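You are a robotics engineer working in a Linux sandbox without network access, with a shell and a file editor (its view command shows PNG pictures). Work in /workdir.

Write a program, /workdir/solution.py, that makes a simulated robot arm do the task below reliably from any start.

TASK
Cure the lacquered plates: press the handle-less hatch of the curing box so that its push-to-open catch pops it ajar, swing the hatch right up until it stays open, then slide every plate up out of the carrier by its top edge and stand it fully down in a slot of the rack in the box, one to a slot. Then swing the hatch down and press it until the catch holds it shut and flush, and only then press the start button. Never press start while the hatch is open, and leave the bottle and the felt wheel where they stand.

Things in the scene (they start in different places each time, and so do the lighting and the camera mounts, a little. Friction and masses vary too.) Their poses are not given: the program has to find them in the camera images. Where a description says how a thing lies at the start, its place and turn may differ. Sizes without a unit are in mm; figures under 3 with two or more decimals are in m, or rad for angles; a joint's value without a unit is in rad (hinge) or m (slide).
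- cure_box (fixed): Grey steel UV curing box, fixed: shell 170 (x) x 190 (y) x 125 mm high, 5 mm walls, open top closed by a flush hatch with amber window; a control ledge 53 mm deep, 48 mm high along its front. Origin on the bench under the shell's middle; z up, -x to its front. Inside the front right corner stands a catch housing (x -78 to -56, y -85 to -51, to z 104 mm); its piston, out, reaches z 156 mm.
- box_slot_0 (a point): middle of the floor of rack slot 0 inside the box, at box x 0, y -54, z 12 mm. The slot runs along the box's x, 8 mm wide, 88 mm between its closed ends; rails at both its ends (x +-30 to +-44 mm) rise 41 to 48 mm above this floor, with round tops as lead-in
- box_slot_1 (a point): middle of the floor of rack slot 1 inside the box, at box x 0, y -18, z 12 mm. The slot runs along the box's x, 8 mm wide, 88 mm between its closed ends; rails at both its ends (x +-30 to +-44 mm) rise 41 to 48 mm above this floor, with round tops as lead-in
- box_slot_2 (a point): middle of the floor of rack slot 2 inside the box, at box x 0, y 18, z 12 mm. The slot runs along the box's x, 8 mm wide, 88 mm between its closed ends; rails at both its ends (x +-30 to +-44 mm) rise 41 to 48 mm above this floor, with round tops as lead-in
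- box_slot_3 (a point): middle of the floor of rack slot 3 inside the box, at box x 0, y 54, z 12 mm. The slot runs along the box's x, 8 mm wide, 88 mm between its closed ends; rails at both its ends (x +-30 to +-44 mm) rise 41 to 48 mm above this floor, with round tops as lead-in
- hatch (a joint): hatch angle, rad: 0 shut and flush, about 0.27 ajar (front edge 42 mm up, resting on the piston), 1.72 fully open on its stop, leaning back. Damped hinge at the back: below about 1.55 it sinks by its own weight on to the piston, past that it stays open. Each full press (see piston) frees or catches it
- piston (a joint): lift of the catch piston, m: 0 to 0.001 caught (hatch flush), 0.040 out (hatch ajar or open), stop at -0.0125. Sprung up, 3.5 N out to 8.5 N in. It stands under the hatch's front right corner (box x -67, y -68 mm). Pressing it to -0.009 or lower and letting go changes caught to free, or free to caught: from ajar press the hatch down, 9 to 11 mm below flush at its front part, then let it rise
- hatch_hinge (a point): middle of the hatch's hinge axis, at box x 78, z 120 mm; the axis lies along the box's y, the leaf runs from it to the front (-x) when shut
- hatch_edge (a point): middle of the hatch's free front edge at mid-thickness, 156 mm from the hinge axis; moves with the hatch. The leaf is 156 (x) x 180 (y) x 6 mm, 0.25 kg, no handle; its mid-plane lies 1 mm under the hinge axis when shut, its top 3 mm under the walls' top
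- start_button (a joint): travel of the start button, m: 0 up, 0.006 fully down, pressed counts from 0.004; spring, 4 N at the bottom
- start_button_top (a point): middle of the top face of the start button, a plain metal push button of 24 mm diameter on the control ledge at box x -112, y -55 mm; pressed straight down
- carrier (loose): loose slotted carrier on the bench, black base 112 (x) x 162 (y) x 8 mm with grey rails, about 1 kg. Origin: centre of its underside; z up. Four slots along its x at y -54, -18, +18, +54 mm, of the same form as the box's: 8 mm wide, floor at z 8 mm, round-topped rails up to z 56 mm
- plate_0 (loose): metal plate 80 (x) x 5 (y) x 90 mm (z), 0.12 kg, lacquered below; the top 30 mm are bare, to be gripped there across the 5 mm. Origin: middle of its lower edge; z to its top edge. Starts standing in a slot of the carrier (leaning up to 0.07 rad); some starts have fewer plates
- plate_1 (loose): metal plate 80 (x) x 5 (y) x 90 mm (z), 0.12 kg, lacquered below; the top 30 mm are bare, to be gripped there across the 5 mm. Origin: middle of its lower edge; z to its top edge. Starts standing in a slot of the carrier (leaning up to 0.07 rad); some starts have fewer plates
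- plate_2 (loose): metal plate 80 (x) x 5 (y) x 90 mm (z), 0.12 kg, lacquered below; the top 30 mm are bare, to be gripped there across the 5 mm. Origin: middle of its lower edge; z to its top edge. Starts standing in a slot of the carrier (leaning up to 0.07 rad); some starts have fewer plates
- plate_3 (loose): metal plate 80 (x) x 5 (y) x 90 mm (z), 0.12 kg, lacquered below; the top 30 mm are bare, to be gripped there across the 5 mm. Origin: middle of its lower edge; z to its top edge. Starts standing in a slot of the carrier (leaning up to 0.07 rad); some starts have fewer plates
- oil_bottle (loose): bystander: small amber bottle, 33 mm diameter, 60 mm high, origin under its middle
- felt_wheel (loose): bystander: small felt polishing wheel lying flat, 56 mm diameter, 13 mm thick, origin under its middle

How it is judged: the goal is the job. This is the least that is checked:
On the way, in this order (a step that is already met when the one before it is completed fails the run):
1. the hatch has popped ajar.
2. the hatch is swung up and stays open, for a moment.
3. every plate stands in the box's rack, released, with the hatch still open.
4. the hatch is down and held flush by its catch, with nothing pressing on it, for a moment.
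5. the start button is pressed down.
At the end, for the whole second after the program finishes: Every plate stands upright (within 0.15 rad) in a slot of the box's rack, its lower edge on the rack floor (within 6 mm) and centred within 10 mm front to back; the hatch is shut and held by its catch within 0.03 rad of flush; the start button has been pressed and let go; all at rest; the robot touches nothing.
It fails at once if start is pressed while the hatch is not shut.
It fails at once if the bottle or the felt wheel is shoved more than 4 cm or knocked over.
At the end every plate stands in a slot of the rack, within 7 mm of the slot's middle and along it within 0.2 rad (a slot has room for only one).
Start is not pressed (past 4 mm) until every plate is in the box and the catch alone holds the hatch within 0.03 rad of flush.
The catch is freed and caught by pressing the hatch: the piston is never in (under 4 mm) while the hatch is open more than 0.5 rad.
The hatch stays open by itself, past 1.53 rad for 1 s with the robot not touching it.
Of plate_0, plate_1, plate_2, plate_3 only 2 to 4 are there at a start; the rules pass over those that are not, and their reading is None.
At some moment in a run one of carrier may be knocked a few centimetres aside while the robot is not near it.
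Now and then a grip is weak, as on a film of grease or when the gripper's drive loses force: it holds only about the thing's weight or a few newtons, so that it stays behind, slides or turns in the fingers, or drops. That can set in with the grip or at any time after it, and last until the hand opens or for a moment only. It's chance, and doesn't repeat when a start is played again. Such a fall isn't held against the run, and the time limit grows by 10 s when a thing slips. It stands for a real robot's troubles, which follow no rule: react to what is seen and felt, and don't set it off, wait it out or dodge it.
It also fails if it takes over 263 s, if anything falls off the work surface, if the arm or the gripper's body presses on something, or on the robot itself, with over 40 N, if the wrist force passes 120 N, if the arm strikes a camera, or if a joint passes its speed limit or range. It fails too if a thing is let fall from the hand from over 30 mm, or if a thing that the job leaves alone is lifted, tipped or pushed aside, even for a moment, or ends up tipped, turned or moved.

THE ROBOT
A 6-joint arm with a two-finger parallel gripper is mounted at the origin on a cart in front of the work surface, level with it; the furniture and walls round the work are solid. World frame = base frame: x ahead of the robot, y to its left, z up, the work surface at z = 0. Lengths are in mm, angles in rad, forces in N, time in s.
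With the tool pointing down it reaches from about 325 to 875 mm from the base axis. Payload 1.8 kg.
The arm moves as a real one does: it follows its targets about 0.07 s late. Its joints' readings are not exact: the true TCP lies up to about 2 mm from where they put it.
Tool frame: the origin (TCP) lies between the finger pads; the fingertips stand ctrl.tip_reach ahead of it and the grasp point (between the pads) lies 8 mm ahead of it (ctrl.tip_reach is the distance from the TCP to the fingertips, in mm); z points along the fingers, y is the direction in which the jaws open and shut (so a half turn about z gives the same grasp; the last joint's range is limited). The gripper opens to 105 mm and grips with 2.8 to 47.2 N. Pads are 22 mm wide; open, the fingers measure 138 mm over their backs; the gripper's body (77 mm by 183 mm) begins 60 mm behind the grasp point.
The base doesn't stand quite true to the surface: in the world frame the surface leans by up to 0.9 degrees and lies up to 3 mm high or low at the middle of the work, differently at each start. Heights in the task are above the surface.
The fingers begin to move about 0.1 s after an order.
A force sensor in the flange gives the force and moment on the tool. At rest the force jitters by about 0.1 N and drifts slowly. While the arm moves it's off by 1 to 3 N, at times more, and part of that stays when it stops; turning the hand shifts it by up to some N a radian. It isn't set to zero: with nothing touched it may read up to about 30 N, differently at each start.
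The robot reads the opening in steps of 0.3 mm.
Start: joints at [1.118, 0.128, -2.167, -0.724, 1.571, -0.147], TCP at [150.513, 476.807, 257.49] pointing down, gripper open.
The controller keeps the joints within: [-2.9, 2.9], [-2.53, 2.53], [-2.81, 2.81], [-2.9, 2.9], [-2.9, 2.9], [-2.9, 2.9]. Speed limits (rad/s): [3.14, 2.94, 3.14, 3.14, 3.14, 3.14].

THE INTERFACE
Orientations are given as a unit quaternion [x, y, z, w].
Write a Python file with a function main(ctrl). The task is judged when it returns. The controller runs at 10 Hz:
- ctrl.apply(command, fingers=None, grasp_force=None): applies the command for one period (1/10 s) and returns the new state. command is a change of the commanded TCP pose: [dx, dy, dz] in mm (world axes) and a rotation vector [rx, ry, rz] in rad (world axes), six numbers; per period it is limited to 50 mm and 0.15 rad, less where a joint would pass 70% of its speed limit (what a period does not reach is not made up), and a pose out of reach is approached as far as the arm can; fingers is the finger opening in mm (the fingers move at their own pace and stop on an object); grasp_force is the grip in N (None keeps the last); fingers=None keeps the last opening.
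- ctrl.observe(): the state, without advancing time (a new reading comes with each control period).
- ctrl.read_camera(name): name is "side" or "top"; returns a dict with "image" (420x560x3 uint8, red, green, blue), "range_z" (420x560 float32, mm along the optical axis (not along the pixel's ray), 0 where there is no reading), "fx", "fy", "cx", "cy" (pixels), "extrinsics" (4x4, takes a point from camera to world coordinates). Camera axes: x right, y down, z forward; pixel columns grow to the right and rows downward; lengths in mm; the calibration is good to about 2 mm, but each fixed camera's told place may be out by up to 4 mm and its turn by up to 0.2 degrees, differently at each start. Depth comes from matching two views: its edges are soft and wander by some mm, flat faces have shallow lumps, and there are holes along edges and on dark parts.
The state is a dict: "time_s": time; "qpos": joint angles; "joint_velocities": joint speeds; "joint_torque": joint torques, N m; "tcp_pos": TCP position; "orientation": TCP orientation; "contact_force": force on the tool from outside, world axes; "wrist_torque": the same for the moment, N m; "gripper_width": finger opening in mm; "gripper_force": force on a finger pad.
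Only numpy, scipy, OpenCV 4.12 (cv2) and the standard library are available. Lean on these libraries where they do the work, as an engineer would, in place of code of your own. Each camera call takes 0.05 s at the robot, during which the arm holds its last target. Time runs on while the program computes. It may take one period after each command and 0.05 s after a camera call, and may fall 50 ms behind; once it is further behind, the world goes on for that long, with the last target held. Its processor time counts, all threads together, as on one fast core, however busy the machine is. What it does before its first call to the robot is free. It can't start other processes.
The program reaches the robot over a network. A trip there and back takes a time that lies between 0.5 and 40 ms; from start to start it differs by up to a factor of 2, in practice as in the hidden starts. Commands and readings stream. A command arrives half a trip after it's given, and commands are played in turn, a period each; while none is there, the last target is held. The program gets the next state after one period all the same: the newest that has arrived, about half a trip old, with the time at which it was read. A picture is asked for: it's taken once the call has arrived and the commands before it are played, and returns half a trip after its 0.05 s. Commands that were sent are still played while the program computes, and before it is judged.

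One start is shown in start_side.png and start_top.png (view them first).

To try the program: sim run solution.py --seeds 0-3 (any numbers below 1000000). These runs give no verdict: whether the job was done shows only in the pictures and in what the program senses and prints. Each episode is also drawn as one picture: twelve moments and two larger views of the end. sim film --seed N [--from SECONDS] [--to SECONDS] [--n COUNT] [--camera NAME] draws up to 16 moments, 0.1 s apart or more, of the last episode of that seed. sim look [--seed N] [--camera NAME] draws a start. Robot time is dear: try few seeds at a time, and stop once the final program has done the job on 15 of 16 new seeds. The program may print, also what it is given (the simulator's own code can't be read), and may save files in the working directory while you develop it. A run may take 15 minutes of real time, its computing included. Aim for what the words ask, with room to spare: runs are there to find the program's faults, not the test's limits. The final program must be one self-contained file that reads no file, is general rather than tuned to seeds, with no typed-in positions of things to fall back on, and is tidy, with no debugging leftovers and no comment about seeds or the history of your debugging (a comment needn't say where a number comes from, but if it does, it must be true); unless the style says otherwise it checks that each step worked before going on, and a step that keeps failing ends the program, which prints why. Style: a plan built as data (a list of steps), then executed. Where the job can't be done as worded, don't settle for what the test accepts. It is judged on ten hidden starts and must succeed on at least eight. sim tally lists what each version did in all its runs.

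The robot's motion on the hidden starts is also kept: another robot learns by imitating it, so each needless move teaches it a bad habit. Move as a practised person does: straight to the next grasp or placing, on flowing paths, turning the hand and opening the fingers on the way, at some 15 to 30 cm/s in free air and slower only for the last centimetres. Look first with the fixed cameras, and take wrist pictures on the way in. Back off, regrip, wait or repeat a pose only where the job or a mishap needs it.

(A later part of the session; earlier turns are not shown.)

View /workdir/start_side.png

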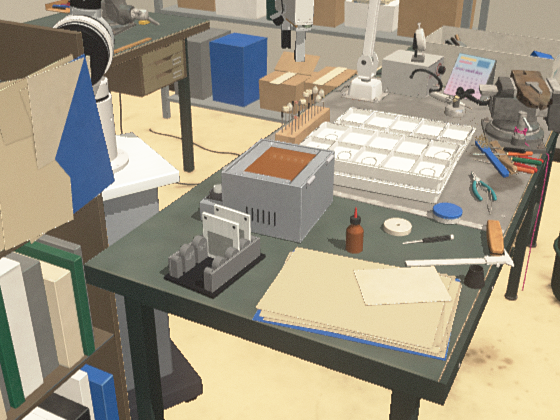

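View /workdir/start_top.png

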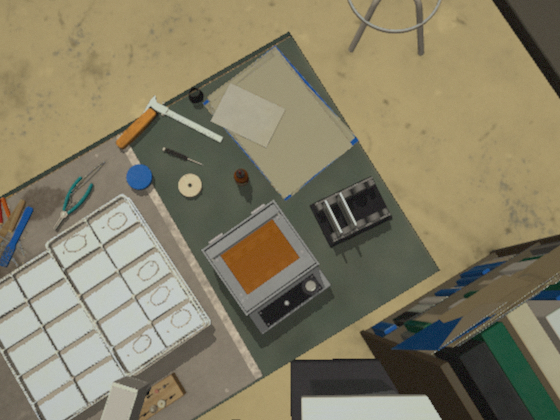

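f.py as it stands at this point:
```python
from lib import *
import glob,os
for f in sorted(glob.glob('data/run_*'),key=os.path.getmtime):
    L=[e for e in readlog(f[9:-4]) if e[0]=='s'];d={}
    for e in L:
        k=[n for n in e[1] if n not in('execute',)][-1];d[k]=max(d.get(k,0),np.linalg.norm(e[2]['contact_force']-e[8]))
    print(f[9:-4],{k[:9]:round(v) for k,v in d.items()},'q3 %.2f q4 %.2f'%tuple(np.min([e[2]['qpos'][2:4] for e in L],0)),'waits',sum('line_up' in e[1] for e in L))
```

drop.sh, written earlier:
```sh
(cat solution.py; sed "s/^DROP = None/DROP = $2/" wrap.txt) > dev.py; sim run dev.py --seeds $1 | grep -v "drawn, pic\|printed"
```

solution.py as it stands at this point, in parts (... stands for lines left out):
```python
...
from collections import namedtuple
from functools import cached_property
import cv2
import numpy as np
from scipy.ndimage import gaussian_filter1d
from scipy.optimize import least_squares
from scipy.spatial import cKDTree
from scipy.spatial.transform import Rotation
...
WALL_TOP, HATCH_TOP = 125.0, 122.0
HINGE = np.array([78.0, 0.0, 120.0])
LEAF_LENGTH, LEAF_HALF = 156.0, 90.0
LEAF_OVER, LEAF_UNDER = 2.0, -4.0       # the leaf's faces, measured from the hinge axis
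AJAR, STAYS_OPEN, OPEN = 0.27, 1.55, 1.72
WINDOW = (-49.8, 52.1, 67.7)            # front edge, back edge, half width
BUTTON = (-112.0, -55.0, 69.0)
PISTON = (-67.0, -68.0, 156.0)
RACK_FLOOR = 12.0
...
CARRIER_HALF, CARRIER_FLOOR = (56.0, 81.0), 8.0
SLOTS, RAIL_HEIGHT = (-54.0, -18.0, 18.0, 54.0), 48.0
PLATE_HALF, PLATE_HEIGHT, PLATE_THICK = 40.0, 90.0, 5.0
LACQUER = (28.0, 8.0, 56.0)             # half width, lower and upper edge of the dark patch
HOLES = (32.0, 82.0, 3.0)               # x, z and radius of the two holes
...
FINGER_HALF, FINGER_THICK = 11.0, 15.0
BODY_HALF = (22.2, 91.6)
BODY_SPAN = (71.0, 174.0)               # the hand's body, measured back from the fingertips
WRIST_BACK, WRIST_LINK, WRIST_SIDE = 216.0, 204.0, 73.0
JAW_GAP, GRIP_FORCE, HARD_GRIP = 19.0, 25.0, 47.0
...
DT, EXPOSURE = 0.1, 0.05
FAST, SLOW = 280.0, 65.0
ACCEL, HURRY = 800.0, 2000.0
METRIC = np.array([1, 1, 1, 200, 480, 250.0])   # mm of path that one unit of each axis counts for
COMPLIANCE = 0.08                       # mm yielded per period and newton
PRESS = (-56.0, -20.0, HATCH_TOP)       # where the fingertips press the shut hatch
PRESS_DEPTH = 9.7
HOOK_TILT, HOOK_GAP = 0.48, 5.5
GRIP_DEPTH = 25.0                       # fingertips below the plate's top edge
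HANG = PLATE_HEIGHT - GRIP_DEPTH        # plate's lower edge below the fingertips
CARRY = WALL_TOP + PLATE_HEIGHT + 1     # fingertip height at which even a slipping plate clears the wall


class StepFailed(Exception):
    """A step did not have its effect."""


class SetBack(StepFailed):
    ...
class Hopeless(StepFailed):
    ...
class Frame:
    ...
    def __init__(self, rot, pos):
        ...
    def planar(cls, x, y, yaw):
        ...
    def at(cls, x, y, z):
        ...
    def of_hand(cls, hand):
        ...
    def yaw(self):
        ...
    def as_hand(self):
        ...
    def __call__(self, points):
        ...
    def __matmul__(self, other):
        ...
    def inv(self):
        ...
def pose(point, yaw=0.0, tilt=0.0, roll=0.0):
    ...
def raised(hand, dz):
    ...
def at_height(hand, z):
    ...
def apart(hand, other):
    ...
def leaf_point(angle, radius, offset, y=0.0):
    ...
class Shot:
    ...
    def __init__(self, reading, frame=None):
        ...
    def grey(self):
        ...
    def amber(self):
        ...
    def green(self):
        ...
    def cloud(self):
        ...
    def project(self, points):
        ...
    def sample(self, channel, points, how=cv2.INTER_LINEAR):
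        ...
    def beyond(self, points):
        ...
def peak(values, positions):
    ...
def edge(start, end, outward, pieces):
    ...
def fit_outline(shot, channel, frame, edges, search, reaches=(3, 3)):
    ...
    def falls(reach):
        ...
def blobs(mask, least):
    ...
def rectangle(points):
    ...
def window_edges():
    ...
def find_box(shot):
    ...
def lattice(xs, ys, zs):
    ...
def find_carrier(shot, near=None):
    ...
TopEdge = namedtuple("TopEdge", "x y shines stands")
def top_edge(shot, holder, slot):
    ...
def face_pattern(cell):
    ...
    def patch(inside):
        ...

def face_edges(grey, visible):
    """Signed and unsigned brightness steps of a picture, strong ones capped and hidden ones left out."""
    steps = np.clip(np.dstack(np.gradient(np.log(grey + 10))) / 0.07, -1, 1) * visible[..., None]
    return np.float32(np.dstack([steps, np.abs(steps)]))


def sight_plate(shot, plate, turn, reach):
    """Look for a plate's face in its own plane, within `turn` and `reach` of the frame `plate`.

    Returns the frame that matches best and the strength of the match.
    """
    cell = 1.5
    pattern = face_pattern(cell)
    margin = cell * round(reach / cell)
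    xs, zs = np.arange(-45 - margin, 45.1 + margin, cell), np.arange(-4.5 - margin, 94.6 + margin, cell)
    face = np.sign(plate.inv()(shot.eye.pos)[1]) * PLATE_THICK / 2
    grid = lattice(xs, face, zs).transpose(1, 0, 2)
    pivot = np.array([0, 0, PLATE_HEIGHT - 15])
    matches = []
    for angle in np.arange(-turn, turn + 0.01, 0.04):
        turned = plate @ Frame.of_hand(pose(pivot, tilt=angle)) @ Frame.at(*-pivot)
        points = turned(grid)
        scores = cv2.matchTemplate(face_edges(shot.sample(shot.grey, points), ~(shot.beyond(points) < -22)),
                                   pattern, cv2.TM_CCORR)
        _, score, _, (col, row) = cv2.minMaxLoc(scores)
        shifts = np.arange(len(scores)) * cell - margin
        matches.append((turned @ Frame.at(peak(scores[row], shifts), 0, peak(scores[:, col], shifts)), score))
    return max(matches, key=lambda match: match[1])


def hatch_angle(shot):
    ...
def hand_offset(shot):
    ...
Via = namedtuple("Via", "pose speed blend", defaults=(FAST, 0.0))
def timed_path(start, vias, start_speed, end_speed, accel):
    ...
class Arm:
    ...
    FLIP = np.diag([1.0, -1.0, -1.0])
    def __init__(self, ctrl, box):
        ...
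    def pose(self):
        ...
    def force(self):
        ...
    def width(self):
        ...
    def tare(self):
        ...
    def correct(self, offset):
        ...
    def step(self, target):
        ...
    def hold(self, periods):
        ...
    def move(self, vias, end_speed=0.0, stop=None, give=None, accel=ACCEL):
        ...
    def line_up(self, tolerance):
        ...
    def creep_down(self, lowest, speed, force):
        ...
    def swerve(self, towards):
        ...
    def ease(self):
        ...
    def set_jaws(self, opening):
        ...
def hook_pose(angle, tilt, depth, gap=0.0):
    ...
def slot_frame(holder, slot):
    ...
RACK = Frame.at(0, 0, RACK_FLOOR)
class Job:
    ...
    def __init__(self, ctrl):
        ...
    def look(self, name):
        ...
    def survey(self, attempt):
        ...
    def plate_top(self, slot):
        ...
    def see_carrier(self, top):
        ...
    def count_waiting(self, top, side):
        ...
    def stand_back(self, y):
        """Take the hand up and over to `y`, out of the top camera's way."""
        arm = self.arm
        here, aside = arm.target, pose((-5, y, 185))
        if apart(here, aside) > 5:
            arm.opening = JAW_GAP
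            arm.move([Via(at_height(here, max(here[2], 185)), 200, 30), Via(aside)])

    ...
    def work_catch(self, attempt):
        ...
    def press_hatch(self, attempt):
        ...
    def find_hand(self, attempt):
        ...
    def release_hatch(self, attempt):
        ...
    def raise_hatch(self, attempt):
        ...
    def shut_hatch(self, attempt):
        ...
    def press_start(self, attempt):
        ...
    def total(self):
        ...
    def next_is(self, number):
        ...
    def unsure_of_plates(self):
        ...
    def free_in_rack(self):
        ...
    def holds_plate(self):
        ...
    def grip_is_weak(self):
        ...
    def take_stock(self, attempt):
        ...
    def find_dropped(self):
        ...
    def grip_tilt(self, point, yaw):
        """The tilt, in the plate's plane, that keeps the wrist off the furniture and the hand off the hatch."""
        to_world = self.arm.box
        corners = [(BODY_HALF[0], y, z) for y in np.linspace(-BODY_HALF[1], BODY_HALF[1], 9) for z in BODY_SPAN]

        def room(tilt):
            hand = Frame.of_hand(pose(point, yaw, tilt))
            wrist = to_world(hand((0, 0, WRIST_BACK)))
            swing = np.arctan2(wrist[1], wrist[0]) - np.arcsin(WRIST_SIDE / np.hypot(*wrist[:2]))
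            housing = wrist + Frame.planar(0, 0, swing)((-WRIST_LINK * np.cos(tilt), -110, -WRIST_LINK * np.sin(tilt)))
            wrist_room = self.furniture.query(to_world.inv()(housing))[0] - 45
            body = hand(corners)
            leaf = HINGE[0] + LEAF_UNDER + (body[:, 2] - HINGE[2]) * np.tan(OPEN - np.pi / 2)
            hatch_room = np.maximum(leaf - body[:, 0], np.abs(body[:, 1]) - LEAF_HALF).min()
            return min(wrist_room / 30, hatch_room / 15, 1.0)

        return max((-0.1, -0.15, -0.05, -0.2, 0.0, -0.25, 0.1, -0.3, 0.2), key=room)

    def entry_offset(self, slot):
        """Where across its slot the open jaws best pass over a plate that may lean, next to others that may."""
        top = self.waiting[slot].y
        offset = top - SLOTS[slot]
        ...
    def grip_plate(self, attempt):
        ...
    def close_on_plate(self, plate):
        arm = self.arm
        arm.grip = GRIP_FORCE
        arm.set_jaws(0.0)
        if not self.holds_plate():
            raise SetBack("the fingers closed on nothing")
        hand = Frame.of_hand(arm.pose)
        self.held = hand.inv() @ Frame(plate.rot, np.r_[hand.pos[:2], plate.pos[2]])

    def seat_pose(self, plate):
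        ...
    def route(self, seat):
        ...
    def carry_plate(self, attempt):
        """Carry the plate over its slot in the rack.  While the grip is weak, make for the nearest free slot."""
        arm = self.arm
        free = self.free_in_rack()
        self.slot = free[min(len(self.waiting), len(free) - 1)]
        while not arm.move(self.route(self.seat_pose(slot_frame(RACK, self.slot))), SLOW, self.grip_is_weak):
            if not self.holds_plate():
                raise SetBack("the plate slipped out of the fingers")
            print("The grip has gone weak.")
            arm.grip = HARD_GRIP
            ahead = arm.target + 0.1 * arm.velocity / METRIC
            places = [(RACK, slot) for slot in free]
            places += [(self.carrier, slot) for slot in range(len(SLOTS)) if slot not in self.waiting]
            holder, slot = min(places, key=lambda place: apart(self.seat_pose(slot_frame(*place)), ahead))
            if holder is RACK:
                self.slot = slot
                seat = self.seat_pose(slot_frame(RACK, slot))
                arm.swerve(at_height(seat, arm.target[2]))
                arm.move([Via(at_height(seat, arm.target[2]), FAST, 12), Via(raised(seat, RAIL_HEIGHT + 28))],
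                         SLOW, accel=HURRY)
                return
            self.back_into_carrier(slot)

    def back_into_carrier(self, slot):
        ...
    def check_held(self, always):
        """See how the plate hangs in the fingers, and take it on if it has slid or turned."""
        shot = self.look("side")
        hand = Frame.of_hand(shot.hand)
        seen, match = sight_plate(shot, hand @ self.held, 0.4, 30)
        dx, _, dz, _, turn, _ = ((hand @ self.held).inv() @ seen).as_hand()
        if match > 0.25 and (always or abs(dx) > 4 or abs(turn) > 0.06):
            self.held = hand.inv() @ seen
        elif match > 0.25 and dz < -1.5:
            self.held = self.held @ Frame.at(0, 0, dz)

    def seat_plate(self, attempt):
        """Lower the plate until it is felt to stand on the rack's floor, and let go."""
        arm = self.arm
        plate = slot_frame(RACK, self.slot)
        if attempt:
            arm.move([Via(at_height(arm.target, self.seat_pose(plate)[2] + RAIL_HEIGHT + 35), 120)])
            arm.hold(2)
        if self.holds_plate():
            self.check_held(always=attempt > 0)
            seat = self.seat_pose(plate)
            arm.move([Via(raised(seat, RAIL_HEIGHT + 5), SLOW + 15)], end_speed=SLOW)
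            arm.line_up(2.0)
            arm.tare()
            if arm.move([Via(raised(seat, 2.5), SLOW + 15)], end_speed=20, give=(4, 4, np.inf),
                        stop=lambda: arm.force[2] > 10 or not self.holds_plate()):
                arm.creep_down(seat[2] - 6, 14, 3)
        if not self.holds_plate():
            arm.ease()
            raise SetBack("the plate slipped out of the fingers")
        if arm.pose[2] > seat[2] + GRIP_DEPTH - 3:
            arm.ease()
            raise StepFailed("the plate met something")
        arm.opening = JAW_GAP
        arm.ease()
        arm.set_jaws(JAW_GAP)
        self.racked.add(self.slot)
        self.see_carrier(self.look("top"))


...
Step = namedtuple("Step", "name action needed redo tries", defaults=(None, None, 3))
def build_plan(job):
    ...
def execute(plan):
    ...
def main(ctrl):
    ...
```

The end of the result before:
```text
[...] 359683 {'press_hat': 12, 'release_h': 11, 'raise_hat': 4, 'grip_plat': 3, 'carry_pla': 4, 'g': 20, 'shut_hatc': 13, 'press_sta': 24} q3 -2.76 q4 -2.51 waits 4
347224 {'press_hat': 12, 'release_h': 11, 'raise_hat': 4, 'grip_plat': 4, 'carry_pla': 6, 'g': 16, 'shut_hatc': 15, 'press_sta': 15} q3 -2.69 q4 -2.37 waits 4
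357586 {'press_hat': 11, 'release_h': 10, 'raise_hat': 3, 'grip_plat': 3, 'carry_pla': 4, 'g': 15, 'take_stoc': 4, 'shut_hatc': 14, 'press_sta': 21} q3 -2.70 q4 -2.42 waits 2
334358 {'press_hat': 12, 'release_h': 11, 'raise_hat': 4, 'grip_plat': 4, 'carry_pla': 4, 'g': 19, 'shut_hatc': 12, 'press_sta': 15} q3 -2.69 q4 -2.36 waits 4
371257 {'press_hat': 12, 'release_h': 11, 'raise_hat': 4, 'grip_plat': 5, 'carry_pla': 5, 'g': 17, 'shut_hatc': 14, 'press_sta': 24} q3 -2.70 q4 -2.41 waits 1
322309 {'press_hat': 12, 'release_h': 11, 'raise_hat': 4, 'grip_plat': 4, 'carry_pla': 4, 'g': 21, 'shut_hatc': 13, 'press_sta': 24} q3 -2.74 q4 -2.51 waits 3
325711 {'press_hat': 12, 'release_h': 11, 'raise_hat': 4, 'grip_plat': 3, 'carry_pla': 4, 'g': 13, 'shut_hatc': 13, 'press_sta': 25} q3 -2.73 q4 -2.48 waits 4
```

```bash
cd /workdir; python3 - <<'E'
s=open('solution.py').read()
def rep(a,b,new):
    global s
    i=s.index(a);j=s.index(b,i) if b else len(s);s=s[:i]+new+s[j:]
def sub(a,b):
    global s
    assert a in s,a
    s=s.replace(a,b)
sub('''def sight_plate(''','''def turned(plate, angle, height):
    """A plate's frame turned in its own plane about the point `height` up its middle line."""
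    return plate @ Frame.of_hand(pose((0, 0, height), tilt=angle)) @ Frame.at(0, 0, -height)


def sight_plate(''')
rep("    pivot = np.array","        scores = cv2.matchTemplate(face",'''    shifts = np.arange(-margin, margin + 0.1, cell)
    matches = []
    for angle in np.arange(-turn, turn + 0.01, 0.04):
        trial = turned(plate, angle, PLATE_HEIGHT - GRIP_DEPTH / 2)
        points = trial(grid)
''')
rep("        shifts = np.arange(len(scores))","    return max(matches",'''        matches.append((trial @ Frame.at(peak(scores[row], shifts), 0, peak(scores[:, col], shifts)), score))
''')
sub("0.0, -0.25, 0.1, -0.3, 0.2), key=room)","0.0, TILT_RANGE[0], 0.1, TILT_RANGE[1]), key=room)")
sub("CARRY = WALL_TOP","TILT_RANGE = (-0.25, 0.2)               # tilts with which the hand fits into the open box\nCARRY = WALL_TOP")
sub('''abs(dx) > 4 or abs(turn) > 0.06):
            self.held = hand.inv() @ seen
''','''abs(dx) > 4.5 or abs(turn) > 0.06):
            self.held = hand.inv() @ seen
            tilt = self.seat_pose(RACK)[4]
            self.held = turned(self.held, tilt - np.clip(tilt, *TILT_RANGE), RAIL_HEIGHT / 2)
''')
rep("        while not arm.move(self.route","            if not self.holds_plate():",'''        for _ in range(6):
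            if arm.move(self.route(self.seat_pose(slot_frame(RACK, self.slot))), SLOW, self.grip_is_weak):
                return
''')
sub('''            self.back_into_carrier(slot)
''','''            self.back_into_carrier(slot)
        raise Hopeless("the grip keeps going weak")
''')
rep("    def seat_plate","        arm.opening = JAW_GAP\n        arm.ease()",'''    def sticks_up(self, plate):
        """Whether the side camera sees something above the top edge of a plate standing at `plate`."""
        points = plate(lattice(np.arange(-36, -20, 2), 0, PLATE_HEIGHT + np.arange(12, 25, 2)))
        return np.mean(np.abs(self.look("side").beyond(points)) < 15) > 0.6

    def seat_plate(self, attempt):
        """Lower the plate until it is felt to stand on the rack's floor, and let go."""
        arm = self.arm
        plate = slot_frame(RACK, self.slot)
        if attempt and self.holds_plate():
            arm.move([Via(at_height(arm.target, self.seat_pose(plate)[2] + RAIL_HEIGHT + 32), 120)])
            arm.hold(2)
        self.check_held(always=attempt > 0)
        seat = self.seat_pose(plate)
        arm.move([Via(raised(seat, RAIL_HEIGHT + 5), SLOW + 15)], end_speed=SLOW, stop=lambda: not self.holds_plate())
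        if self.holds_plate():
            arm.line_up(2.0)
            arm.tare()
            arm.move([Via(raised(seat, 2.5), SLOW + 15)], end_speed=20, give=(4, 4, np.inf),
                     stop=lambda: arm.force[2] > 10 or not self.holds_plate())
        felt = self.holds_plate() and arm.creep_down(seat[2] - 6, 14, 3)
        if not self.holds_plate():
            arm.ease()
            raise SetBack("the plate slipped out of the fingers")
        if arm.pose[2] > seat[2] + GRIP_DEPTH - 3:
            arm.ease()
            raise StepFailed("the plate met something")
        if not felt and self.sticks_up(plate):
            raise Hopeless("the plate has ridden up in the fingers instead of entering its slot")
''')
sub('''        """See how the plate hangs in the fingers, and take it on if it has slid or turned."""
''','''        """See how the plate hangs in the fingers, and allow for it if it has slid or turned."""
        if not self.holds_plate():
            raise SetBack("the plate slipped out of the fingers")
''')
open('solution.py','w').write(s)

w=open('wrap.txt').read()
i=w.index("        if DROP and s.k");j=w.index("        s.st=st")
w=w[:i]+'''        if s.wait and 'grip_plate' in n:
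            for _ in range(s.wait): s.c.apply(np.zeros(6))
            s.wait=0
        if DROP and s.k is None and 'carry_plate' in n and s.dy and a.target[1]>s.dy[0][0] and a.target[2]>s.dy[0][1]:
            s.k=0; s.mode=s.dy.pop(0)[2]; print('FAKE',s.mode,a.target[:3].round())
        if s.k is not None and (fingers or s.mode=='moment' and s.k>=2): s.k=None
        drop=s.k is not None and s.mode=='drop'
        st = s.c.apply(cmd, fingers=9.0 if drop and s.k>=2 else fingers, grasp_force=grasp_force)
        if s.k is not None:
            s.k+=1; gone=drop and s.k>=4; st=dict(st,gripper_force=0.0 if gone else 5.0, gripper_width=.5 if gone else 5.0)
'''+w[j:]
w=w.replace("s.dy=DROP and DROP.get(tag,999)","s.dy=DROP and DROP.get(tag); s.wait=DROP.get('w'+tag,0) if DROP else 0").replace("s.k=None\n    def _w","s.k=None; s.wait=0\n    def _w")
w=w.replace(" and s.k<99 else st"," else st")
open('wrap.txt','w').write(w)
E
cat > fmt.sh <<'E'
grep -v "drawn, pic\|printed\|sight 0 " | awk '/^seed/{print "\n"$0;next}{sub(/^ +/,"");printf "%s | ",$0}' | sed 's/peaks (forces[^)]*)//'
E
rm old/*; mv data/run_* old/
sh drop.sh 20-24 "{'367106':[(-170,150,'moment'),(-190,150,'hold'),(-135,150,'hold')],'w391483':300,'385753':[(-400,100,'hold'),(-400,160,'hold'),(-120,150,'moment'),(-60,150,'moment'),(-400,110,'drop')],'349453':[(-400,80,'drop'),(12,150,'drop')],'359683':[(-400,130,'moment'),(-400,80,'hold'),(48,150,'drop')]}" | sh fmt.sh; echo; python3 f.py
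```

```text

seed 20: ran (41.52 s, 0.51 s of it while the program computed)
: {'wrist_N': 50.37, 'joint_speed': 0.55} | LOG 367106 | box [481. 280.  -1.] plates [0, 1, 3] bias [0.8 0.1 2.8] | catch 112.3 9N | FAKE moment [ -22. -156.  216.] | The grip has gone weak. | FAKE hold [ -4. -80. 216.] | sight 0.4 [ 2.73 -3.44  0.04] 0.73 | Could not seat plate 1 yet: the plate met something. | sight 0.4 [8.52 2.41 0.12] 0.65 | Could not seat plate 1 yet: the plate met something. | sight 0.4 [5.75 0.51 0.08] 0.62 | seat 0 [1.  1.2 1.9] tilt -0.25 z 79 | FAKE hold [  -2. -110.  216.] | The grip has gone weak. | sight 0.4 [-0.26 -1.47 -0.  ] 0.86 | seat 1 [ 0.3  1.1 -1.1] tilt -0.10 z 75 | sight 0.4 [-0.98 -1.5  -0.  ] 0.84 | seat 2 [ 0.1  0.9 -2.6] tilt -0.10 z 75 | catch 112.2 7N | The plates are in the box, the hatch is shut and start has been pressed. | 
seed 21: ran (77.4 s, 0.39 s of it while the program computed)
: {'wrist_N': 16.27, 'joint_speed': 0.57} | LOG 391483 | box [477. 282.   5.] plates [0, 1, 2, 3] bias [ 0.7 -0.1  3. ] | catch 112.4 9N | Could not grip plate 1 yet: the plate is not where it was. | KNOCK [-24. -13.   0.] | sight 0.4 [-3.17 -0.29 -0.04] 0.37 | seat 3 [ 0.8  0.9 -2.3] tilt -0.10 z 74 | sight 0.4 [-2.03  0.58 -0.  ] 0.52 | seat 2 [ 0.9  0.3 -2.3] tilt -0.10 z 74 | sight 0.4 [-0.39  0.74 -0.  ] 0.71 | seat 1 [ 0.8  0.3 -2.3] tilt -0.10 z 74 | sight 0.4 [-0.13  1.5  -0.  ] 0.66 | seat 0 [ 1.   0.4 -2.2] tilt -0.15 z 74 | catch 112.4 8N | The plates are in the box, the hatch is shut and start has been pressed. | 
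seed 22: ran (37.51 s, 0.21 s of it while the program computed)
: {'wrist_N': 20.08, 'joint_speed': 0.55} | LOG 385753 | box [483. 265.  -1.] plates [0, 1, 2, 3] bias [0.1 0.  0.1] | catch 112.3 10N | FAKE hold [ -26. -172.  105.] | The grip has gone weak. | FAKE hold [ -26. -172.  166.] | The grip has gone weak. | FAKE moment [ -2. -95. 216.] | The grip has gone weak. | FAKE moment [  0. -54. 188.] | sight 0.4 [-0.36  1.38 -0.  ] 0.69 | seat 0 [ 0.2  0.4 -2.4] tilt -0.10 z 74 | FAKE drop [ -21. -207.  121.] | The grip has gone weak. | Could not carry plate 2 yet: the plate slipped out of the fingers. | Could not grip plate 2 yet: the plate is not where it was. | Stopping: could not find plate 2: a dropped plate does not stand upright in any slot, and the hand cannot right it. | 
seed 23: ran (42.93 s, 0.33 s of it while the program computed)
: {'wrist_N': 19.12, 'joint_speed': 0.6} | LOG 349453 | box [474. 243.   1.] plates [1, 2, 3] bias [-1.4  0.   0.7] | catch 112.3 10N | FAKE drop [   3. -185.   83.] | The grip has gone weak. | Could not carry plate 1 yet: the plate slipped out of the fingers. | FAKE drop [  0.  14. 201.] | The grip has gone weak. | sight 0.4 [-4.24  1.69 -0.  ] 0.8 | Could not seat plate 1 yet: the plate slipped out of the fingers. | sight 0.4 [-1.25  1.82 -0.  ] 0.76 | seat 1 [ 0.1  0.5 -2.9] tilt -0.10 z 73 | sight 0.4 [-0.72  1.93 -0.  ] 0.59 | KNOCK [-11.   6.   0.] | seat 0 [ 0.1  0.5 -2.9] tilt -0.10 z 73 | catch 112.4 9N | The plates are in the box, the hatch is shut and start has been pressed. | 
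seed 24: ran (51.81 s, 0.38 s of it while the program computed)
: {'wrist_N': 23.51, 'joint_speed': 0.62} | LOG 359683 | box [468. 255.  -1.] plates [0, 1, 2, 3] bias [ 0.2 -0.   3.1] | catch 112.4 9N | FAKE moment [   1. -178.  141.] | The grip has gone weak. | FAKE hold [  -1. -178.  140.] | The grip has gone weak. | FAKE drop [  0.  50. 201.] | The grip has gone weak. | sight 0.4 [-1.77  0.35 -0.  ] 0.52 | Could not seat plate 1 yet: the plate slipped out of the fingers. | The grip has gone weak. | sight 0.4 [-1.38  1.35 -0.  ] 0.75 | seat 2 [ 0.7  0.5 -2.3] tilt -0.10 z 75 | sight 0.4 [-0.76  0.88 -0.  ] 0.82 | seat 1 [ 0.7  0.3 -2.4] tilt -0.10 z 74 | sight 0.4 [-0.74  1.64 -0.  ] 0.72 | KNOCK [-40.  48.   0.] | seat 0 [ 0.8  0.2 -2.3] tilt -0.10 z 74 | catch 112.4 9N | The plates are in the box, the hatch is shut and start has been pressed. | 5 run | 
367106 {'press_hat': 12, 'release_h': 11, 'raise_hat': 5, 'grip_plat': 5, 'carry_pla': 4, 'g': 45, 'shut_hatc': 13, 'press_sta': 14} q3 -2.67 q4 -2.37 waits 6
385753 {'press_hat': 12, 'release_h': 11, 'raise_hat': 4, 'grip_plat': 3, 'carry_pla': 8, 'g': 22, 'take_stoc': 4} q3 -2.69 q4 -2.35 waits 2
349453 {'press_hat': 13, 'release_h': 12, 'raise_hat': 4, 'grip_plat': 11, 'carry_pla': 4, 'g': 18, 'take_stoc': 14, 'shut_hatc': 14, 'press_sta': 21} q3 -2.76 q4 -2.46 waits 4
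391483 {'press_hat': 12, 'release_h': 11, 'raise_hat': 4, 'grip_plat': 3, 'take_stoc': 5, 'carry_pla': 3, 'g': 18, 'shut_hatc': 14, 'press_sta': 16} q3 -2.70 q4 -2.37 waits 3
359683 {'press_hat': 12, 'release_h': 11, 'raise_hat': 3, 'grip_plat': 9, 'carry_pla': 7, 'g': 20, 'take_stoc': 13, 'shut_hatc': 14, 'press_sta': 24} q3 -2.76 q4 -2.51 waits 3
```

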